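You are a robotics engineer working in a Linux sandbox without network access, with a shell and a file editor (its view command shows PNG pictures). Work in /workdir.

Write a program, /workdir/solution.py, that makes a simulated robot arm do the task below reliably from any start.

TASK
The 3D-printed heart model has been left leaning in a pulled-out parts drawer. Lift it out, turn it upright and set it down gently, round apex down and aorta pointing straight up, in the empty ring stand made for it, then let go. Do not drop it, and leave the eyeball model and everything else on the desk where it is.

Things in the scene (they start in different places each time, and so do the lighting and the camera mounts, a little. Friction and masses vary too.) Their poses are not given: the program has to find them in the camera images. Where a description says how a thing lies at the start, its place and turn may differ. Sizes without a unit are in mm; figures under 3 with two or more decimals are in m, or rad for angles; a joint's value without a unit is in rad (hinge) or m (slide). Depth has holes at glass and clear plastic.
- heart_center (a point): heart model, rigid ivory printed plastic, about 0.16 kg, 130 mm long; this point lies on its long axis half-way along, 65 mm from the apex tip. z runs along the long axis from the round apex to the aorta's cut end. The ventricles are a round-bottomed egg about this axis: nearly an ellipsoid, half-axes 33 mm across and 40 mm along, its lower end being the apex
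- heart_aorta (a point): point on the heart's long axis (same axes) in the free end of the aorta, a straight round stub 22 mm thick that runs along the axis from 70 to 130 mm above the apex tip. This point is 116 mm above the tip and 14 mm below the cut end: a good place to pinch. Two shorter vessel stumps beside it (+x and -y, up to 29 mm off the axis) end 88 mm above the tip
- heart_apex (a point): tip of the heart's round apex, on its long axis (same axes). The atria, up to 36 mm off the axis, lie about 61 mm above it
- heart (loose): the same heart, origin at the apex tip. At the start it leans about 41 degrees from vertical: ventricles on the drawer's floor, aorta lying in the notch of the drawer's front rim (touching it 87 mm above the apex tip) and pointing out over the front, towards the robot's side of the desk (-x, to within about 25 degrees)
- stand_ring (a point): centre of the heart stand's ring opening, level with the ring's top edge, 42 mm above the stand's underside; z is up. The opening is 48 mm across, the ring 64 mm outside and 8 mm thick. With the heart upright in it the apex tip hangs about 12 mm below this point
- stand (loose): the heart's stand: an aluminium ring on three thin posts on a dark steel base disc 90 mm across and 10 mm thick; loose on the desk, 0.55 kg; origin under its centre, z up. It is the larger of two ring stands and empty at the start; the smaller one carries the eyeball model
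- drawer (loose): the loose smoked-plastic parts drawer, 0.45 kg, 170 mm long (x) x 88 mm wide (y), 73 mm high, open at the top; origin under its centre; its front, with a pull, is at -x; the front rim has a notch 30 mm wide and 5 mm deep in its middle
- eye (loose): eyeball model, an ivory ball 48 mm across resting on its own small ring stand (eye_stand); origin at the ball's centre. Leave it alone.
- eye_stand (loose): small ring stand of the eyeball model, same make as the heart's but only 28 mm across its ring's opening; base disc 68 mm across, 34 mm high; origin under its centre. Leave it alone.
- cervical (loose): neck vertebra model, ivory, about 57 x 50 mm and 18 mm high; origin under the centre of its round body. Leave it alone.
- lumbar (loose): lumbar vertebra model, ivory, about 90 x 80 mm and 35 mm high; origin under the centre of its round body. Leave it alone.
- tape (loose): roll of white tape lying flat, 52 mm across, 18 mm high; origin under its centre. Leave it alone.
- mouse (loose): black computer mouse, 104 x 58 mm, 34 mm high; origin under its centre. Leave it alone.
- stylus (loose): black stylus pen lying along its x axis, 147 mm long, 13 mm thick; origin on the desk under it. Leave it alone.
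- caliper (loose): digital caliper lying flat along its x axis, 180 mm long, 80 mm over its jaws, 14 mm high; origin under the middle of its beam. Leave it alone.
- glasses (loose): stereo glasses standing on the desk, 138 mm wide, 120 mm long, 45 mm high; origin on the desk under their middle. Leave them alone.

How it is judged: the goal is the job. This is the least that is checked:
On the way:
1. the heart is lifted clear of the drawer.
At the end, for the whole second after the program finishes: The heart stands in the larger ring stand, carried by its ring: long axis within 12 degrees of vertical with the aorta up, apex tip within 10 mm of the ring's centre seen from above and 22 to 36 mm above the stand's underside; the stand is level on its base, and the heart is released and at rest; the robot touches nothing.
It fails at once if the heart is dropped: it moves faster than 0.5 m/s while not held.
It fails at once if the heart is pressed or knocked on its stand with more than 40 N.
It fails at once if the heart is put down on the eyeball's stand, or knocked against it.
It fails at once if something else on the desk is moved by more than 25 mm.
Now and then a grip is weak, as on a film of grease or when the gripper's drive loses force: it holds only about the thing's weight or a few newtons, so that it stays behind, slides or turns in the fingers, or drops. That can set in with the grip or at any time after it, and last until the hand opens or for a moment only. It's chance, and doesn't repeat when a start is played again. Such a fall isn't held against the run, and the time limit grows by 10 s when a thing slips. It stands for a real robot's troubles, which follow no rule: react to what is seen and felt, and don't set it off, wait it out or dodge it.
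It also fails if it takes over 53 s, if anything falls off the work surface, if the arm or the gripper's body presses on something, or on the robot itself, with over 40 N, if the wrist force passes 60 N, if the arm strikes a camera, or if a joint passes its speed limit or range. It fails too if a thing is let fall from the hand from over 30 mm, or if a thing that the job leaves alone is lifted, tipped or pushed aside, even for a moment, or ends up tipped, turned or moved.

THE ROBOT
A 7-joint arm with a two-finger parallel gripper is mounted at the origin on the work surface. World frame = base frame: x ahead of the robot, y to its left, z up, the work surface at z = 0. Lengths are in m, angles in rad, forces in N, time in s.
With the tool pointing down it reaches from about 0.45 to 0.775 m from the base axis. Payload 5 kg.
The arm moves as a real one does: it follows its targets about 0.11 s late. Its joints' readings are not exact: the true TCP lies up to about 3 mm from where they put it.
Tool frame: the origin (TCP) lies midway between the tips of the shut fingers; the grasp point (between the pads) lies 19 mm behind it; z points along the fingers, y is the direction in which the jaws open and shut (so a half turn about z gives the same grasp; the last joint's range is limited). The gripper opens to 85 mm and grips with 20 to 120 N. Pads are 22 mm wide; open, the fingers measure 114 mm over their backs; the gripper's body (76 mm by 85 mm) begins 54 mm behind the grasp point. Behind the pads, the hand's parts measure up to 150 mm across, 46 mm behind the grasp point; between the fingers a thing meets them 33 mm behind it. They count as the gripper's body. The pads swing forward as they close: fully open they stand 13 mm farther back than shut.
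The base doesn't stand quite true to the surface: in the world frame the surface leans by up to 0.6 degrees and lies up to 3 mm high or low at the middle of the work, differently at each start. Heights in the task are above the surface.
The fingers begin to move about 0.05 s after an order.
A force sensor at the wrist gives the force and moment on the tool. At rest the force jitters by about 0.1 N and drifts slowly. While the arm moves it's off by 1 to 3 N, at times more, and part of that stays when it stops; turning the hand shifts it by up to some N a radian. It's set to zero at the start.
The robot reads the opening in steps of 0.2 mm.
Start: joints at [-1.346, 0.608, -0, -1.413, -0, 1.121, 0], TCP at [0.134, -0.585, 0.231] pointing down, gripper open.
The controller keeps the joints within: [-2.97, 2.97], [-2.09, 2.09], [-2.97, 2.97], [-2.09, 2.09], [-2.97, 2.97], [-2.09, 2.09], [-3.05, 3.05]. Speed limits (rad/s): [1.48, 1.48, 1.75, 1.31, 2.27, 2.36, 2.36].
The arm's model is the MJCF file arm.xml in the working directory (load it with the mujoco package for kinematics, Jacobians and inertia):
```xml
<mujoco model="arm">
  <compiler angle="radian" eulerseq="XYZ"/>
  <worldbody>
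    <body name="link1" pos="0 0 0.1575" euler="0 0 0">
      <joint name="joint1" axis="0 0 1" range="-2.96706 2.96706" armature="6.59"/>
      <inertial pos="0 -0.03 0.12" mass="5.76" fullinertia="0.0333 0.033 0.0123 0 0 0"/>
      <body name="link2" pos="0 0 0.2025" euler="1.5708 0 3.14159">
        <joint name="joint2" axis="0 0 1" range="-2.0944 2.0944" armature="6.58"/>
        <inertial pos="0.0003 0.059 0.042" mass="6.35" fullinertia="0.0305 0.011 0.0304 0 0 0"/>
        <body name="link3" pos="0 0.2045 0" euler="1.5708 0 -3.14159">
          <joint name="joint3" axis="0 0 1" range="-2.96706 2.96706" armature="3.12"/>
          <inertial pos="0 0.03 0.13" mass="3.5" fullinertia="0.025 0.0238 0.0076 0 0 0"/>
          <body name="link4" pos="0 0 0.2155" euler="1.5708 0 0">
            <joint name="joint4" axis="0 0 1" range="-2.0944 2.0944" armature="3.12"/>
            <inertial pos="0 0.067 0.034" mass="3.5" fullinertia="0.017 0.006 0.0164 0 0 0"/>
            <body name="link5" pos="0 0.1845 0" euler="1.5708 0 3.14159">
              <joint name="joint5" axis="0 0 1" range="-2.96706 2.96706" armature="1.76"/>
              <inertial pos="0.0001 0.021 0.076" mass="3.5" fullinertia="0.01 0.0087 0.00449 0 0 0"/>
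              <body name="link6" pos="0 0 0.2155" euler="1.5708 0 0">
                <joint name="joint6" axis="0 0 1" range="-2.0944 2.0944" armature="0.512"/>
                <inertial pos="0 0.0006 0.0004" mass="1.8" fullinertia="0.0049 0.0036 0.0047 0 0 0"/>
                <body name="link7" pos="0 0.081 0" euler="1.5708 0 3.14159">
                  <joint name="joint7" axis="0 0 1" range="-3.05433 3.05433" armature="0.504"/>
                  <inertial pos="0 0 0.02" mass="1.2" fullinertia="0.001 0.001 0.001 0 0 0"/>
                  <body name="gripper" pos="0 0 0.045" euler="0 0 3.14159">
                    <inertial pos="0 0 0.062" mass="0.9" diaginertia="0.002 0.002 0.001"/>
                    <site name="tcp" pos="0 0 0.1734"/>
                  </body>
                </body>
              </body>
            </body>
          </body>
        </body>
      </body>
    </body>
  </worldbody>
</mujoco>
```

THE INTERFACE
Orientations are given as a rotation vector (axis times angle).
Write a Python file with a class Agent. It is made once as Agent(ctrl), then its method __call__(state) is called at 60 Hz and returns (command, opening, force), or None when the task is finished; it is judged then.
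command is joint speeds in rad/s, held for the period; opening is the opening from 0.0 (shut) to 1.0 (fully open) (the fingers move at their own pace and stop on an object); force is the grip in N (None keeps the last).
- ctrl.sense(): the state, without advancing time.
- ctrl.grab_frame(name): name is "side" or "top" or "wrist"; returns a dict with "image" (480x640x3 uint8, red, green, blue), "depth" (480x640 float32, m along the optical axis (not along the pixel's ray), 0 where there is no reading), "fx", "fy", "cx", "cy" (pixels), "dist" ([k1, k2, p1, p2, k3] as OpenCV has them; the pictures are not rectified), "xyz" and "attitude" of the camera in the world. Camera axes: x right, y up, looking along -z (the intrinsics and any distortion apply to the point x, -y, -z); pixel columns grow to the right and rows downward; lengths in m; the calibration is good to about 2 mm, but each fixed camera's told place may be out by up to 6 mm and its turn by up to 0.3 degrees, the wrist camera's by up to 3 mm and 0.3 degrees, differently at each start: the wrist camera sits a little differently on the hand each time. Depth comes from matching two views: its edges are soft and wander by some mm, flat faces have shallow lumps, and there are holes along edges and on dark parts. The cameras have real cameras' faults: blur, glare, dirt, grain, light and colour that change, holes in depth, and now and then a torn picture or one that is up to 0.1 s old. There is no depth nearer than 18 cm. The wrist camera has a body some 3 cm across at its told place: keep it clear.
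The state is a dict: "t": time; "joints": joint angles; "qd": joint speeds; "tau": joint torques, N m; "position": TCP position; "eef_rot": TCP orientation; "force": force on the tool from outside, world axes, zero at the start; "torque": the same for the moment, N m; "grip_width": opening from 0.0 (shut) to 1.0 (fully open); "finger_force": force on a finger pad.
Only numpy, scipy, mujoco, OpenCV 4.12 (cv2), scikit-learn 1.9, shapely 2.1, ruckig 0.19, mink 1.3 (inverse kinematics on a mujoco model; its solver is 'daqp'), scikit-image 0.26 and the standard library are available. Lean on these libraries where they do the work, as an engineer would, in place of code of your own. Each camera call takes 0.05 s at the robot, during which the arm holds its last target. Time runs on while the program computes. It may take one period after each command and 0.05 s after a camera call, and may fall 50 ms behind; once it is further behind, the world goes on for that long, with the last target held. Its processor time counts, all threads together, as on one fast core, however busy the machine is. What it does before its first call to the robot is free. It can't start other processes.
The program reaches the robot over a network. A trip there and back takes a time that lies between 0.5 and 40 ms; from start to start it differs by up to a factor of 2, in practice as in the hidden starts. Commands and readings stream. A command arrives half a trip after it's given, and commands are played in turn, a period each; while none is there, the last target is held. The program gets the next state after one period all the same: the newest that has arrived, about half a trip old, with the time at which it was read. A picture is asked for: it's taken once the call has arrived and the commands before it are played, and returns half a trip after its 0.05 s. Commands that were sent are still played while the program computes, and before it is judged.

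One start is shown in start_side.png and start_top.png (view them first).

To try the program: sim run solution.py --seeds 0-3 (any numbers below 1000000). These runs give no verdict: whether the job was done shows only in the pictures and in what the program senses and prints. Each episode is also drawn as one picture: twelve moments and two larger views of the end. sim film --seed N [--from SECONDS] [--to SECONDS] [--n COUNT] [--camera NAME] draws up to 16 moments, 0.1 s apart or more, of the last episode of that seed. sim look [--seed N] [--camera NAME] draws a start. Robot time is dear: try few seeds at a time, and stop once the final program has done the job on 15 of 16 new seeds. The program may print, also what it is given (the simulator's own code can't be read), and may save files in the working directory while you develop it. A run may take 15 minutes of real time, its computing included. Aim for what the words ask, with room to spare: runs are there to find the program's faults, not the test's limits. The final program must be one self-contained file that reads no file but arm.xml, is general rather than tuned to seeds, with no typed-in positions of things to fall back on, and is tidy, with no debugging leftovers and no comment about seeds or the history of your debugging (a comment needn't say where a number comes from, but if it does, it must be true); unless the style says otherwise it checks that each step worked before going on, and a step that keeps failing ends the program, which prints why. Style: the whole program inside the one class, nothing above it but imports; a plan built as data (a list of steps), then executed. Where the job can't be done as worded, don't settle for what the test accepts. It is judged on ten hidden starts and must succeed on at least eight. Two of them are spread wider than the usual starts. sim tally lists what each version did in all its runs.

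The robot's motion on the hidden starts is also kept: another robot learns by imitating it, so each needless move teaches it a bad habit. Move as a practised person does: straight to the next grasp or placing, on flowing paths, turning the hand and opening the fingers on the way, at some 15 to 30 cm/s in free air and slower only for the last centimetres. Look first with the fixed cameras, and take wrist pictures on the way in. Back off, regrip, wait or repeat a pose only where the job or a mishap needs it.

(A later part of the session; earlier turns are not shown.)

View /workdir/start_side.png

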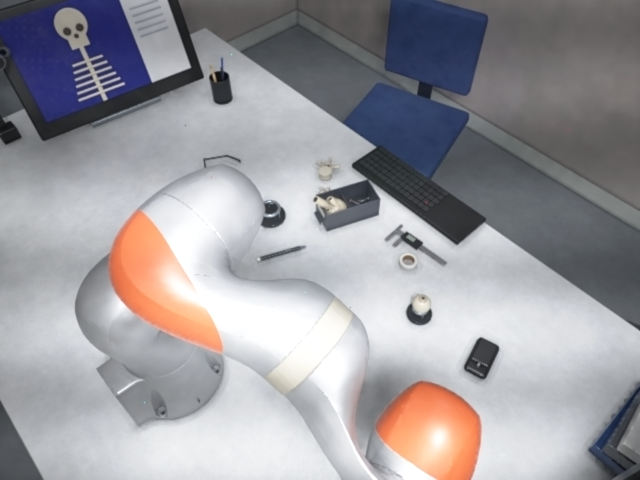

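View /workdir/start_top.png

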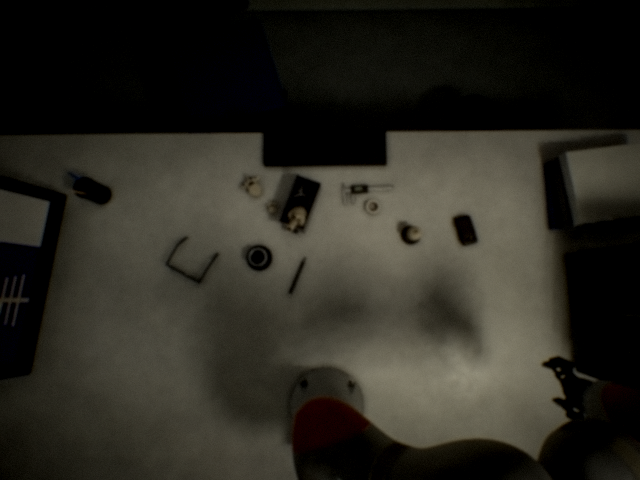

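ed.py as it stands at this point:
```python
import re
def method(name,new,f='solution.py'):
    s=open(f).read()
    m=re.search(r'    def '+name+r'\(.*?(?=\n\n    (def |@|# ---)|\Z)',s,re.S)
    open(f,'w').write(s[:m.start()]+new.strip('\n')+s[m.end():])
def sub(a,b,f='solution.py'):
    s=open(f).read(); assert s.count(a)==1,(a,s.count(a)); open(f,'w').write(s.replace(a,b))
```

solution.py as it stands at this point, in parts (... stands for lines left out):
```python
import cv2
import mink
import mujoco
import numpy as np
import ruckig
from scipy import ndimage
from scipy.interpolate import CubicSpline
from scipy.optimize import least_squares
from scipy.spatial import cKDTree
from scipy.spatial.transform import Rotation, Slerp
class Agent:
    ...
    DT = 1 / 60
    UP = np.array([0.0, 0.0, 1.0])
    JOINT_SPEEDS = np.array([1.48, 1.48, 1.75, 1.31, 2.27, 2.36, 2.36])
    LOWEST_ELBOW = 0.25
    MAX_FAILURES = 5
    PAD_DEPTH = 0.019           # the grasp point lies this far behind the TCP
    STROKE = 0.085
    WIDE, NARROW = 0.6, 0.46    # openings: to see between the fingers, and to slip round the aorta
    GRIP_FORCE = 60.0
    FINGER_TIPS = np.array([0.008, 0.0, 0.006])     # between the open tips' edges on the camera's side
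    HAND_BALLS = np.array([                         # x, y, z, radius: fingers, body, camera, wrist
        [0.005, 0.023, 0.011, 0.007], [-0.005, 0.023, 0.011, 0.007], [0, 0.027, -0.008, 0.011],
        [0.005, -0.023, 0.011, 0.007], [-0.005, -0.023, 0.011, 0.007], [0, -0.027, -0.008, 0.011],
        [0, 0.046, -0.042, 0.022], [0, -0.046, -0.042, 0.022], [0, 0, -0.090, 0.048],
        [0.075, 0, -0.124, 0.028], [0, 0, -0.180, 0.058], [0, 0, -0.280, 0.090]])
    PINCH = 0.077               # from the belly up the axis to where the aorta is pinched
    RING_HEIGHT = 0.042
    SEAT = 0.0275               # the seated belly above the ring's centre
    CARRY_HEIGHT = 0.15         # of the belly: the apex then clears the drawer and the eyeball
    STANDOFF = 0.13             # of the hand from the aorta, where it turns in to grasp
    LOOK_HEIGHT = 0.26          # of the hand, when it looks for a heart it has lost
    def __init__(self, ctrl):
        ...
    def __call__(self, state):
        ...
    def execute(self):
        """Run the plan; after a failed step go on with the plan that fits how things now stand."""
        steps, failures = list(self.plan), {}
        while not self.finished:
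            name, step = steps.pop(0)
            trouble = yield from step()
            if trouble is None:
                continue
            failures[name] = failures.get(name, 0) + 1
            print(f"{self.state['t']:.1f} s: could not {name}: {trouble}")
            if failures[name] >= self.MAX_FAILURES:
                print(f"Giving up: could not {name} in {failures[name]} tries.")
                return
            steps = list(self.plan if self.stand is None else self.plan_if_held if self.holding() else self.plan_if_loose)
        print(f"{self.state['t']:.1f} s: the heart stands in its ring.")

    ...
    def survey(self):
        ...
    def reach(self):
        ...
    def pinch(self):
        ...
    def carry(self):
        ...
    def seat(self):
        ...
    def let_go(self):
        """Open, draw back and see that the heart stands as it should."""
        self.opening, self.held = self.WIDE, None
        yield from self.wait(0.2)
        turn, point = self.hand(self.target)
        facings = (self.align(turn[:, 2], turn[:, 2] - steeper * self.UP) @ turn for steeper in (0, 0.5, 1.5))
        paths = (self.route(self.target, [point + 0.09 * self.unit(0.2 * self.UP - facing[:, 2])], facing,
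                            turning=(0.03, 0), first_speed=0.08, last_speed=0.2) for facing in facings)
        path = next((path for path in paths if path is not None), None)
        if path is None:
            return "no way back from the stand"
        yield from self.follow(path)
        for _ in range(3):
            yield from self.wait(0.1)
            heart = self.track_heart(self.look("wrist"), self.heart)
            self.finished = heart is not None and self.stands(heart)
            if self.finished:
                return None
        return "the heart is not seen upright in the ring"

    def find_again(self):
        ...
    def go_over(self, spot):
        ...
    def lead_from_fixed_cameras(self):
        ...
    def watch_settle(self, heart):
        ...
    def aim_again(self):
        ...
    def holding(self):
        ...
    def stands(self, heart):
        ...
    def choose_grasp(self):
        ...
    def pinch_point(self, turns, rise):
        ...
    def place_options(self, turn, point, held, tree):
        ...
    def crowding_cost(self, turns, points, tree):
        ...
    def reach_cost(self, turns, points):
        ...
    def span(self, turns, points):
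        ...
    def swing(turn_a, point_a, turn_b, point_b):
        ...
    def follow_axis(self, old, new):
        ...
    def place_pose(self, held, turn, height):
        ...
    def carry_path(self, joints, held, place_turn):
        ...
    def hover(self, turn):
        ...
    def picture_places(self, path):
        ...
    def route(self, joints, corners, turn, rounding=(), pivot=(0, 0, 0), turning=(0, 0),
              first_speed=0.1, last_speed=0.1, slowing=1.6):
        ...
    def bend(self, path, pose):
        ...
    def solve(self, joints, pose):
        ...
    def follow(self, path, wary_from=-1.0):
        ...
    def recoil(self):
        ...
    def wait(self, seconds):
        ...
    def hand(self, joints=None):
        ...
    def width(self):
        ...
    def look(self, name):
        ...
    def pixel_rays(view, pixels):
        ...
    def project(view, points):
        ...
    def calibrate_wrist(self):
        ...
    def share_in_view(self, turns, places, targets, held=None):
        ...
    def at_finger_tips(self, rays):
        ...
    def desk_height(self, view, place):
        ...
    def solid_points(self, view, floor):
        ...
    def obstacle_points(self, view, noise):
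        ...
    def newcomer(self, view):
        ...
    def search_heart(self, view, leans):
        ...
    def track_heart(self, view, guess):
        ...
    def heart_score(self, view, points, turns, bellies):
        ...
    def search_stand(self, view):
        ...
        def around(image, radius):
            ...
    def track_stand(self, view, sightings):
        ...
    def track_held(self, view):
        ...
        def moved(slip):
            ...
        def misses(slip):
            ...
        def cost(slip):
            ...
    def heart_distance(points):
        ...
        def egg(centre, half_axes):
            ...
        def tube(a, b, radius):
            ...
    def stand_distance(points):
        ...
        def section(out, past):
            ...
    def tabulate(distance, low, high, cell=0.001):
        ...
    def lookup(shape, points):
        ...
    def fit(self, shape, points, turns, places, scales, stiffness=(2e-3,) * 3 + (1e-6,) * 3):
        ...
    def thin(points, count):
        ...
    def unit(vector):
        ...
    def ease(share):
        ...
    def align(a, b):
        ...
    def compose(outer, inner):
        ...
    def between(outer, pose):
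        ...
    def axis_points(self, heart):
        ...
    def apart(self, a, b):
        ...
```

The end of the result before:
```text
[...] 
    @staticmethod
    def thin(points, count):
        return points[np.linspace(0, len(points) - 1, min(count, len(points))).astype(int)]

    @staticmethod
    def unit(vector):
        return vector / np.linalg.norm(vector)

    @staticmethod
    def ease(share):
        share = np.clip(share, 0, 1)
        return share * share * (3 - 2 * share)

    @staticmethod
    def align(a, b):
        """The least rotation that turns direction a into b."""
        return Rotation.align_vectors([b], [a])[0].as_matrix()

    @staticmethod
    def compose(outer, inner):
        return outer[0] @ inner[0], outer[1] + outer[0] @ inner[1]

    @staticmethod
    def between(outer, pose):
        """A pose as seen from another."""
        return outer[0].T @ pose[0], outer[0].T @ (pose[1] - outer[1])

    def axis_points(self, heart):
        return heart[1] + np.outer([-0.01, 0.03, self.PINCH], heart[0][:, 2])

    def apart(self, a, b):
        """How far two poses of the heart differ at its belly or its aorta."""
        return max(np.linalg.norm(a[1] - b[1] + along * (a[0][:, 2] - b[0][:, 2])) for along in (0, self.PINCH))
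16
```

```bash
cd /workdir; cat > e14.py <<'E'
from ed import *
sub('''        print(f"{self.state['t']:.1f} s: the heart stands in its ring.")''','''        lean = np.degrees(np.arccos(min(1.0, self.heart[0][2, 2])))
        print(f"{self.state['t']:.1f} s: the heart stands in its ring, {lean:.1f} degrees from vertical.")''')
sub('''            self.finished = heart is not None and self.stands(heart)
            if self.finished:
                return None''','''            if heart is not None and self.stands(heart):
                self.heart, self.finished = heart, True
                return None''')
E
python e14.py; awk 'length>125{print NR": "$0}' solution.py; sed -n 283,680p solution.py | grep -v '^$' | cut -c1-150 | head -330
```

```text
357:         cost += np.max([self.crowding_cost(turns, points + back * backs, tree) for back in (0, 0.012, 0.025, 0.04, 0.06)], axis=0)
372:                 paths[i] = self.route(self.target, [corners[i], points[i]], turns[i], rounding=[(0.15, 0.09)], turning=(0, 0.14),
393:         cost += self.crowding_cost(turns, points, tree) + self.reach_cost(turns, points) + self.reach_cost(turns, points + 0.07 * self.UP)
399:         room = np.minimum(tree.query(centres, distance_upper_bound=0.1)[0], centres[..., 2] - self.desk) - self.HAND_BALLS[:, 3]
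436:                           pivot=held[1], turning=(max(0, height - belly[2] - 0.035), 0.04), first_speed=0.07, last_speed=0.03)
490:         speed = np.minimum.reduce([np.full(len(middle), 0.28), first_speed + 2.5 * middle, last_speed + slowing * (length - middle),
584:         view["valid"] = (view["range"] > 0) & (points[..., 0] > 0.15) & (np.abs(points[..., 1]) < 0.7) & (radius > 0.28) & (radius < 0.88)
614:         return (view["fy"] * y * gain + view["cy"]) / view["stride"], (view["fx"] * x * gain + view["cx"]) / view["stride"], depth
705:             turns, bellies = self.fit(self.heart_shape, self.thin(near, 180), starts, bellies, [0.012, 0.01, 0.008, 0.006, 0.005, 0.005, 0.004])
721:         for count, scales, keep in ((170, [0.01, 0.008, 0.006, 0.004, 0.003], 6), (400, [0.004, 0.003, 0.003, 0.002], 1), (1500, [0.002] * 4, 1)):
749:         black, white = (cv2.blur(extreme(smooth, 35), (11, 11)) for extreme in (ndimage.minimum_filter, ndimage.maximum_filter))
767:                 np.clip(np.minimum(ring, 0.08 - ring) - np.maximum(around(height, 0.010), around(height, 0.052)), -0.015, 0.015) / 0.015,
835:         starts = [np.array([turn, 0, slide, 0]) for turn in np.arange(-0.9, 0.91, 0.12) for slide in (-0.016, -0.008, 0, 0.008)]
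836:         fits = [least_squares(misses, start, loss="cauchy", x_scale=spread, max_nfev=10).x for start in sorted(starts, key=cost)[:2]]
862:             tube([0, 0, 60], [0, 0, 130], 11), tube([17.5, -8, 56], [21, 6, 87.5], 9), tube([2.5, -21.5, 60], [2, -20.5, 83.5], 6.7)]) / 1000
872:         return np.minimum(section(np.abs(radius - 0.028) - 0.004, np.abs(z + 0.004) - 0.004), section(radius - 0.045, z + 0.032))
    def go_over(self, spot):
        """Rise, and bring the hand over a spot pointing down."""
        turn, point = self.hand(self.target)
        over = np.r_[spot[:2], self.LOOK_HEIGHT]
        over[:2] *= np.clip(np.linalg.norm(over[:2]), 0.42, 0.74) / np.linalg.norm(over[:2])
        swing = Rotation.from_euler("z", np.arctan2(over[1], over[0]) - np.arctan2(point[1], point[0])).as_matrix()
        corner = np.r_[point[:2], max(point[2], self.LOOK_HEIGHT - 0.03)]
        path = self.route(self.target, [corner, over], swing @ self.align(turn[:, 2], -self.UP) @ turn,
                          rounding=[(0.06, 0.06)], turning=(0.03, 0), last_speed=0.2)
        if path is not None:
            yield from self.follow(path)
        yield from self.wait(0.1)
    def lead_from_fixed_cameras(self):
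        leads = (self.newcomer(self.look(camera)) for camera in ("top", "side"))
        return next((lead for lead in leads if lead is not None), None)
    def watch_settle(self, heart):
        """Follow the heart until it lies still, then take note of it and of what is round it."""
        for _ in range(15):
            yield from self.wait(0.1)
            view, self.heart = self.look("wrist"), heart
            heart = self.track_heart(view, self.heart) or self.search_heart(view, leans=[5, 41, 70, 102])
            if heart is None:
                return "the heart has rolled out of sight"
            if self.apart(heart, self.heart) < 0.002:
                break
        self.heart, self.desk = heart, self.desk_height(view, heart[1])
        self.track_stand(view, [])
        self.finished = self.stands(heart)
        hidden = self.share_in_view(*self.hand(), self.obstacles[:, None]) == 0
        self.obstacles = np.vstack([self.obstacles[hidden], self.obstacle_points(view, 0.006)])
    def aim_again(self):
        """With the heart still in the fingers, see how it sits and choose anew how to hold it over the stand."""
        yield from self.wait(0.15)
        if not self.holding():
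            return "the heart slipped out of the fingers"
        self.held = self.track_held(self.look("wrist"))
        turn, point = self.hand(self.target)
        for _, place_turn in self.place_options(turn, point, self.held, cKDTree(self.obstacles))[:12]:
            if self.carry_path(self.target, self.held, place_turn) is not None:
                self.place_turn = place_turn
                return None
        return "the stand is out of reach with this grip"
    def holding(self):
        return self.held is not None and self.width() > 0.012
    def stands(self, heart):
        turn, belly = heart
        off = belly - self.stand - self.SEAT * self.UP
        return turn[2, 2] > np.cos(np.radians(8)) and np.linalg.norm(off) < 0.008
    # ------------------------------------------------------------------ planning
    def choose_grasp(self):
        """Pick the grasp and the hand's turn at the stand that need the least turning, keep clear of
        things and can be reached; return the path to that grasp."""
        axis, (turn, here) = self.heart[0][:, 2], self.hand(self.target)
        aorta, tree = self.heart[1] + self.PINCH * axis, cKDTree(self.obstacles)
        low = aorta[2] < self.desk + 0.07
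        spin, pitch, rise = (grid.ravel() for grid in np.meshgrid(
            np.arange(0, 360, 15), np.arange(-100, 101, 10), [0, 0.006, 0.012] if low else [0]))
        frame = Rotation.from_euler("ZY", [np.arctan2(-axis[1], -axis[0]), -np.arccos(axis[2])])
        grasps = frame * Rotation.from_euler("ZYX", np.c_[spin, pitch, np.full(len(spin), 180)], degrees=True)
        turns = grasps.as_matrix()
        points = self.pinch_point(turns, rise)
        backs = (0.3 * self.UP - turns[:, :, 2]) / 1.3
        corners = points + self.STANDOFF * backs
        corners -= np.outer(np.maximum(0, self.span(turns, corners) - 0.79), self.unit(aorta * [1, 1, 0]))
        cost = self.swing(Rotation.from_matrix(turn), here, grasps, aorta)
        cost += self.reach_cost(turns, corners) + 2 * self.reach_cost(turns, points)
        cost += np.max([self.crowding_cost(turns, points + back * backs, tree) for back in (0, 0.012, 0.025, 0.04, 0.06)], axis=0)
        # Best: the heart in the wrist camera's view, the jaws level and well round the aorta, the hand from above.
        cost += 0.012 * np.abs(pitch - 20) + 0.03 * np.maximum(0, np.abs(pitch) - 60) + 4.0 * (np.abs(pitch) > 90)
        cost += 2.0 * np.abs(turns[:, 2, 1]) + 120 * (points[:, 2] - aorta[2]) + 3.0 * np.maximum(0, turns[:, 2, 2] + 0.6)
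        for failed in self.failed_grasps:
            cost += (grasps * Rotation.from_matrix(failed).inv()).magnitude() < 0.3
        options, paths = [], {}
        possible = np.flatnonzero((points[:, 2] - aorta[2] < 0.018) & (np.abs(self.span(turns, points) - 0.617) < 0.198))
        for i in possible[np.argsort(cost[possible])[:40 if low else 16]]:
            held = self.between((turns[i], points[i]), self.heart)
            options += [(cost[i] + extra, i, held, place_turn)
                        for extra, place_turn in self.place_options(turns[i], points[i], held, tree)[:6]]
        for _, i, held, place_turn in sorted(options, key=lambda option: option[0]):
            if i not in paths:
                paths[i] = self.route(self.target, [corners[i], points[i]], turns[i], rounding=[(0.15, 0.09)], turning=(0, 0.14),
                                      first_speed=0.3, last_speed=0.012 if low else 0.04, slowing=1.0 if low else 1.6)
            if paths[i] is not None and self.carry_path(paths[i]["end"], held, place_turn) is not None:
                self.grasp_turn, self.grasp_rise, self.place_turn = turns[i], rise[i], place_turn
                return paths[i]
        return None
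    def pinch_point(self, turns, rise):
        """Where to put the grasp point of a hand turned so: over the aorta's axis by at least the
        given rise, and with the finger tips clear of the desk."""
        point = self.heart[1] + self.PINCH * self.heart[0][:, 2]
        lowest = self.desk + 0.003 + np.abs(turns[..., 2, :]) @ [0.011, 0.028, self.PAD_DEPTH]
        return point + np.maximum(rise, lowest - point[2])[..., None] * self.UP
    def place_options(self, turn, point, held, tree):
        """(cost, rotation) for each way the hand could hold the heart upright in the stand, best first."""
        upright = Rotation.from_matrix(self.place_pose(held, turn, 0)[0])
        places = Rotation.from_euler("z", np.arange(0, 360, 15)[:, None], degrees=True) * upright
        turns = places.as_matrix()
        points = self.stand + self.SEAT * self.UP - turns @ held[1]
        cost = self.swing(Rotation.from_matrix(turn), point, places, self.stand)
        cost += self.crowding_cost(turns, points, tree) + self.reach_cost(turns, points) + self.reach_cost(turns, points + 0.07 * self.UP)
        return [(cost[i], turns[i]) for i in np.argsort(cost)]
    def crowding_cost(self, turns, points, tree):
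        """Penalty for hand poses that come near things or the desk."""
        centres = np.einsum("kij,bj->kbi", turns, self.HAND_BALLS[:, :3]) + points[:, None]
        room = np.minimum(tree.query(centres, distance_upper_bound=0.1)[0], centres[..., 2] - self.desk) - self.HAND_BALLS[:, 3]
        return 300 * np.maximum(0, 0.003 - room).max(1)
    def reach_cost(self, turns, points):
        """Penalty for a wrist so near the shoulder, or so far from it, that the elbow runs out of range."""
        span = self.span(turns, points)
        return 60 * (np.maximum(0, 0.44 - span) + np.maximum(0, span - 0.77))
    def span(self, turns, points):
        """The distance from shoulder to wrist for hand poses."""
        return np.linalg.norm(points - 0.28 * turns[:, :, 2] - 0.36 * self.UP, axis=1)
    @staticmethod
    def swing(turn_a, point_a, turn_b, point_b):
        """How far the wrist must turn between two hand poses, the base's share apart."""
        base = np.arctan2(point_b[1], point_b[0]) - np.arctan2(point_a[1], point_a[0])
        return (turn_b * (Rotation.from_euler("z", base) * turn_a).inv()).magnitude()
    def follow_axis(self, old, new):
        """The rotation from one pose of the heart's axis to another that keeps level jaws level."""
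        a, b = old[0][:, 2], new[0][:, 2]
        yaw = np.arctan2(np.cross(a, b)[2], a[:2] @ b[:2]) if max(a[2], b[2]) < 0.93 else 0.0
        about_z = Rotation.from_euler("z", yaw).as_matrix()
        return self.align(about_z @ a, b) @ about_z
    def place_pose(self, held, turn, height):
        """The hand's pose, turned much as given, that holds the heart upright at a height above its seat."""
        turn = self.align(turn @ held[0][:, 2], self.UP) @ turn
        return turn, self.stand + (self.SEAT + height) * self.UP - turn @ held[1]
    def carry_path(self, joints, held, place_turn):
        """Straight up, across and straight down; only a little way up if the heart is over the ring already."""
        belly = self.compose(self.hand(joints), held)[1]
        hover = self.stand + (self.SEAT + self.hover(place_turn)) * self.UP
        height = self.CARRY_HEIGHT if np.linalg.norm(belly[:2] - hover[:2]) > 0.025 else hover[2] + 0.02
        corners = [np.r_[belly[:2], max(height, belly[2])], np.r_[hover[:2], height], hover]
        return self.route(joints, corners, self.place_pose(held, place_turn, 0)[0], rounding=[(0.035, 0.07), (0.07, 0.04)],
                          pivot=held[1], turning=(max(0, height - belly[2] - 0.035), 0.04), first_speed=0.07, last_speed=0.03)
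    def hover(self, turn):
        """How far above the seat feeling for the ring begins: higher for a flat hand, whose camera misses the ring."""
        return 0.004 if turn[2, 2] < -0.7 else 0.010
    def picture_places(self, path):
        """The distances to go at which to take wrist pictures while carrying: after lifting a heart
        that lay flat, where the ring shows best, and on the way down."""
        angles = np.linspace(0, 2 * np.pi, 16, endpoint=False)
        ring = self.stand + 0.036 * np.c_[np.cos(angles), np.sin(angles), 0 * angles]
        shares = ndimage.uniform_filter1d(self.share_in_view(*path["hands"], ring, self.held), 3)
        best = path["left"][np.argmax((shares - 0.5 * path["left"]) * (path["left"] > 0.07))]
        places = [best - 0.015] if 0.07 < best < path["to_go"] - 0.03 else []
        if (path["hands"][0][0] @ self.held[0])[2, 2] < 0.5 and path["to_go"] > 0.2:
            places.append(path["to_go"] - 0.10)
        return sorted(places + [0.04], reverse=True)
    def route(self, joints, corners, turn, rounding=(), pivot=(0, 0, 0), turning=(0, 0),
              first_speed=0.1, last_speed=0.1, slowing=1.6):
        """A timed joint path, or None if out of reach, that takes a point of the hand (pivot) past
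        rounded corners. The hand turns except on the first and last stretches given in turning."""
        start_turn, start = self.hand(joints)
        corners = np.array([start + start_turn @ pivot] + list(corners))
        radius = np.hypot(corners[:, 0], corners[:, 1])
        polar = np.c_[radius, np.arctan2(corners[:, 1], corners[:, 0]) * radius.mean(), corners[:, 2]]
        curve, u = [polar[:1]], np.linspace(0, 1, 12)[:, None]
        for k, cuts in enumerate(rounding, 1):
            legs = polar[k - 1] - polar[k], polar[k + 1] - polar[k]
            shares = 0.9 if k == 1 else 0.5, 0.9 if k == len(rounding) else 0.5
            a, b = (leg * min(share, cut / (np.linalg.norm(leg) + 1e-9)) for leg, cut, share in zip(legs, cuts, shares))
            curve.append(polar[k] + a * (1 - u) ** 2 + b * u ** 2)
        curve = np.vstack(curve + [polar[-1:]])
        along = np.r_[0, np.cumsum(np.linalg.norm(np.diff(curve, axis=0), axis=1) + 1e-6)]
        ends = Rotation.from_matrix([start_turn, turn])
        length, angle = along[-1], (ends[1] * ends[0].inv()).magnitude()
        begin, finish = min(turning[0], 0.4 * length), length - min(turning[1], 0.4 * length)
        s = np.linspace(0, length, int(max(6, length / 0.015, angle / 0.08 * length / (finish - begin))))
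        r, arc, z = (np.interp(s, along, column) for column in curve.T)
        azimuth = arc / radius.mean()
        points = np.c_[r * np.cos(azimuth), r * np.sin(azimuth), z]
        base = Rotation.from_euler("z", azimuth[:, None])
        wrist = Slerp([0, 1], base[[0, -1]].inv() * ends)(self.ease((s - begin) / (finish - begin)))
        turns = base * wrist
        hands, knots = (turns.as_matrix(), points - turns.apply(pivot)), [joints]
        for pose in list(zip(*hands))[1:]:
            knots.append(self.solve(knots[-1], pose))
            if knots[-1] is None:
                return None
        knots = np.array(knots)
        step, middle = s[1], (s[1:] + s[:-1]) / 2
        bends = np.r_[0, np.linalg.norm(np.diff(points, 2, axis=0), axis=1) / step ** 2, 0]
        speed = np.minimum.reduce([np.full(len(middle), 0.28), first_speed + 2.5 * middle, last_speed + slowing * (length - middle),
                                   np.sqrt(0.9 / (np.maximum(bends[1:], bends[:-1]) + 1e-6))])
        times = np.maximum.reduce([np.linalg.norm(np.diff(points, axis=0), axis=1) / speed + 1e-3,
                                   (turns[1:] * turns[:-1].inv()).magnitude() / 1.2,
                                   np.max(np.abs(np.diff(knots, axis=0)) / (0.65 * self.JOINT_SPEEDS), axis=1)])
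        times = np.r_[0, np.cumsum(np.maximum(times, ndimage.gaussian_filter1d(times, 1.5, mode="nearest")))]
        return dict(curve=CubicSpline(times, knots), times=times, left=length - s, hands=hands, end=knots[-1],
                    bends=[], now=0.0, to_go=length, stop=None, touched=False)
    def bend(self, path, pose):
        """Steer the rest of a path being followed to a new end; False if that is out of reach."""
        end = self.solve(path["end"], pose)
        if end is None:
            return False
        change = end - path["end"]
        span = max(0.7 * (path["times"][-1] - path["now"]), 0.2, 3 * np.max(np.abs(change) / self.JOINT_SPEEDS))
        path["bends"].append((path["now"], span, change))
        path["end"] = end
        return True
    def solve(self, joints, pose):
        """Joint angles near the given ones that put the hand at a pose, or None."""
        turn, point = pose
        goal = mink.SE3.from_rotation_and_translation(mink.SO3.from_matrix(turn), point + self.PAD_DEPTH * turn[:, 2])
        self.tool_task.set_target(goal)
        self.arm.update(joints)
        for attempt in range(12):
            tasks = [self.tool_task, self.elbow_task] if attempt == 0 else [self.tool_task]
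            self.arm.integrate_inplace(mink.solve_ik(self.arm, tasks, 1.0, "daqp", 1e-4, limits=self.joint_limits), 1.0)
            if np.linalg.norm(self.tool_task.compute_error(self.arm)) < 1e-4:
                return self.arm.q if self.arm.data.body("link4").xpos[2] > self.LOWEST_ELBOW else None
        return None
    # ------------------------------------------------------------------ motion
    def follow(self, path, wary_from=-1.0):
        """Yield the joint speeds along a path, starting and stopping smoothly. Brake if the path is
        told to stop; recoil from a touch when less than wary_from is left to go."""
        clock, wanted, next_tick = ruckig.Ruckig(1, self.DT), ruckig.InputParameter(1), ruckig.OutputParameter(1)
        wanted.max_velocity, wanted.max_acceleration, wanted.max_jerk = [1.0], [4.0], [30.0]
        result, forces = ruckig.Result.Working, []
        while result == ruckig.Result.Working:
            forces.append(self.state["force"])
            if path["to_go"] < wary_from and np.linalg.norm(forces[-1] - np.median(forces[-30:], axis=0)) > 7:
                path["stop"], path["touched"] = "touched something on the way", True
                yield from self.recoil()
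                return
            if path["stop"]:
                wanted.control_interface = ruckig.ControlInterface.Velocity
                wanted.max_acceleration, wanted.max_jerk = [6.0], [80.0]
            wanted.target_position = [max([path["times"][-1]] + [at + span for at, span, _ in path["bends"]])]
            result = clock.update(wanted, next_tick)
            next_tick.pass_to_input(wanted)
            now = path["now"] = next_tick.new_position[0]
            path["to_go"] = np.interp(now, path["times"], path["left"])
            joints = path["curve"](min(now, path["times"][-1]))
            joints = joints + sum(change * self.ease((now - at) / span) for at, span, change in path["bends"])
            yield (joints - self.target) / self.DT
    def recoil(self):
        """Take the target, which runs ahead of the arm, back to just before where the arm was."""
        joints = self.state["joints"] - 0.05 * self.state["qd"]
        for _ in range(6):
            yield 0.6 * (joints - self.target) / self.DT
    def wait(self, seconds):
        for _ in range(round(seconds / self.DT)):
            yield np.zeros(7)
    def hand(self, joints=None):
        """The hand's pose at the given joint angles, or as last read."""
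        self.arm.update(self.state["joints"] if joints is None else joints)
        turn = self.arm.data.site("tcp").xmat.reshape(3, 3).copy()
        return turn, self.arm.data.site("tcp").xpos - self.PAD_DEPTH * turn[:, 2]
    def width(self):
        return self.state["grip_width"] * self.STROKE
    # ------------------------------------------------------------------ seeing
    def look(self, name):
        """A picture with a world point for each pixel; the wrist camera's is halved in size."""
        view = dict(self.ctrl.grab_frame(name))
        view["matrix"] = np.array([[view["fx"], 0, view["cx"]], [0, view["fy"], view["cy"]], [0, 0, 1]])
        stride = view["stride"] = 2 if name == "wrist" else 1
        if name not in self.rays:
            rows, columns = np.mgrid[0:480:stride, 0:640:stride]
            self.rays[name] = self.pixel_rays(view, np.c_[columns.ravel(), rows.ravel()]).reshape(*rows.shape, 3)
        view["turn"] = Rotation.from_rotvec(view["attitude"]).as_matrix()
        view["place"] = view["xyz"] + (view["turn"] @ self.camera_shift if name == "wrist" else 0)
        view["rays"] = self.rays[name]
        view["range"] = view["depth"][::stride, ::stride]
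        points = (view["rays"] * view["range"][..., None]) @ view["turn"].T + view["place"]
        radius = np.hypot(points[..., 0], points[..., 1])
        view["valid"] = (view["range"] > 0) & (points[..., 0] > 0.15) & (np.abs(points[..., 1]) < 0.7) & (radius > 0.28) & (radius < 0.88)
        desk = view["valid"] & (np.abs(points[..., 2]) < 0.02)
        if name != "wrist" and desk.sum() > 50:
            sample = points[desk][::11]
            design, keep = np.c_[sample[:, :2], np.ones(len(sample))], np.ones(len(sample), bool)
            for _ in range(3):
                plane = np.linalg.lstsq(design[keep], sample[keep, 2], rcond=None)[0]
                keep = np.abs(sample[:, 2] - design @ plane) < 0.007
            height = points[..., 2] - points[..., :2] @ plane[:2] - plane[2]
            scale = (view["place"][2] - height) / np.maximum(view["place"][2] - points[..., 2], 1e-3)
            points = view["place"] + (points - view["place"]) * scale[..., None]
            view["range"] = view["range"] * scale
        view["points"] = points
        view["raised"] = view["valid"] & (points[..., 2] > 0.015) & (points[..., 2] < 0.19)
        return view
    @staticmethod
    def pixel_rays(view, pixels):
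        """Camera-frame rays of unit depth through the given pixels."""
        flat = cv2.undistortPoints(np.float32(pixels).reshape(-1, 1, 2), view["matrix"], view["dist"]).reshape(-1, 2)
        return np.c_[flat[:, 0], -flat[:, 1], -np.ones(len(flat))]
    @staticmethod
    def project(view, points):
        """Row and column in a view's arrays, and depth, of world points."""
        local = (points - view["place"]) @ view["turn"]
        depth = np.maximum(-local[..., 2], 1e-3)
        x, y = local[..., 0] / depth, -local[..., 1] / depth
        square = np.minimum(x * x + y * y, 0.8)
        gain = 1 + view["dist"][0] * square + view["dist"][1] * square ** 2
        return (view["fy"] * y * gain + view["cy"]) / view["stride"], (view["fx"] * x * gain + view["cx"]) / view["stride"], depth
    def calibrate_wrist(self):
        """Correct the wrist camera's told place by where the open fingers' tips show in its picture."""
        self.camera_shift = np.zeros(3)
        view = self.look("wrist")
        grey = np.log(cv2.GaussianBlur(view["image"].mean(2), (0, 0), 1.0) + 20)
        down, across = np.gradient(grey)
        turn, point = self.hand()
        middle = point + turn @ self.FINGER_TIPS
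        tips = []
        for side in (-1, 1):
            row, column, depth = self.project(view, middle + side * self.STROKE / 2 * turn[:, 1])
            row, column = int(2 * row), int(2 * column)
            column += np.argmax(-side * across[row + 18:row + 38, column - 20:column + 20].mean(0)) - 20
            row += np.argmax(-down[row - 18:row + 18, column + 8 * side - 3:column + 8 * side + 4].mean(1)) - 18
            tips.append((column, row))
        tips = self.pixel_rays(view, tips) * depth
        shift = (middle - view["place"]) @ view["turn"] - tips.mean(0)
        if abs(tips[1, 0] - tips[0, 0] - self.STROKE) < 0.004 and np.linalg.norm(shift) < 0.006:
            self.camera_shift = shift
        self.mount = self.between((turn, point), (view["turn"], view["place"] + view["turn"] @ self.camera_shift))
    def share_in_view(self, turns, places, targets, held=None):
        """For hand poses, the share of some points that the wrist camera would see past the hand and its load."""
        eye_turn, eye = self.mount
        rays = (targets - places[..., None, :]) @ turns - eye
        across, up, back = np.moveaxis(rays @ eye_turn, -1, 0)
        x, y = self.at_finger_tips(rays)
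        seen = (np.abs(across) < -0.6 * back) & (up < -0.38 * back) & (up > 0.5 * back)
        if held is None:
            return np.mean(seen & ((x > 0.014) | ((np.abs(y) < 0.02) & (x > -0.03))), axis=-1)
        for along in (0, 0.025):
            centre = held[1] + along * held[0][:, 2] - eye
            seen &= np.linalg.norm(np.cross(rays, centre), axis=-1) > 0.037 * np.linalg.norm(rays, axis=-1)
        return np.mean(seen & (x > 0.014 - np.maximum(0, np.abs(y) - 0.025)), axis=-1)
```

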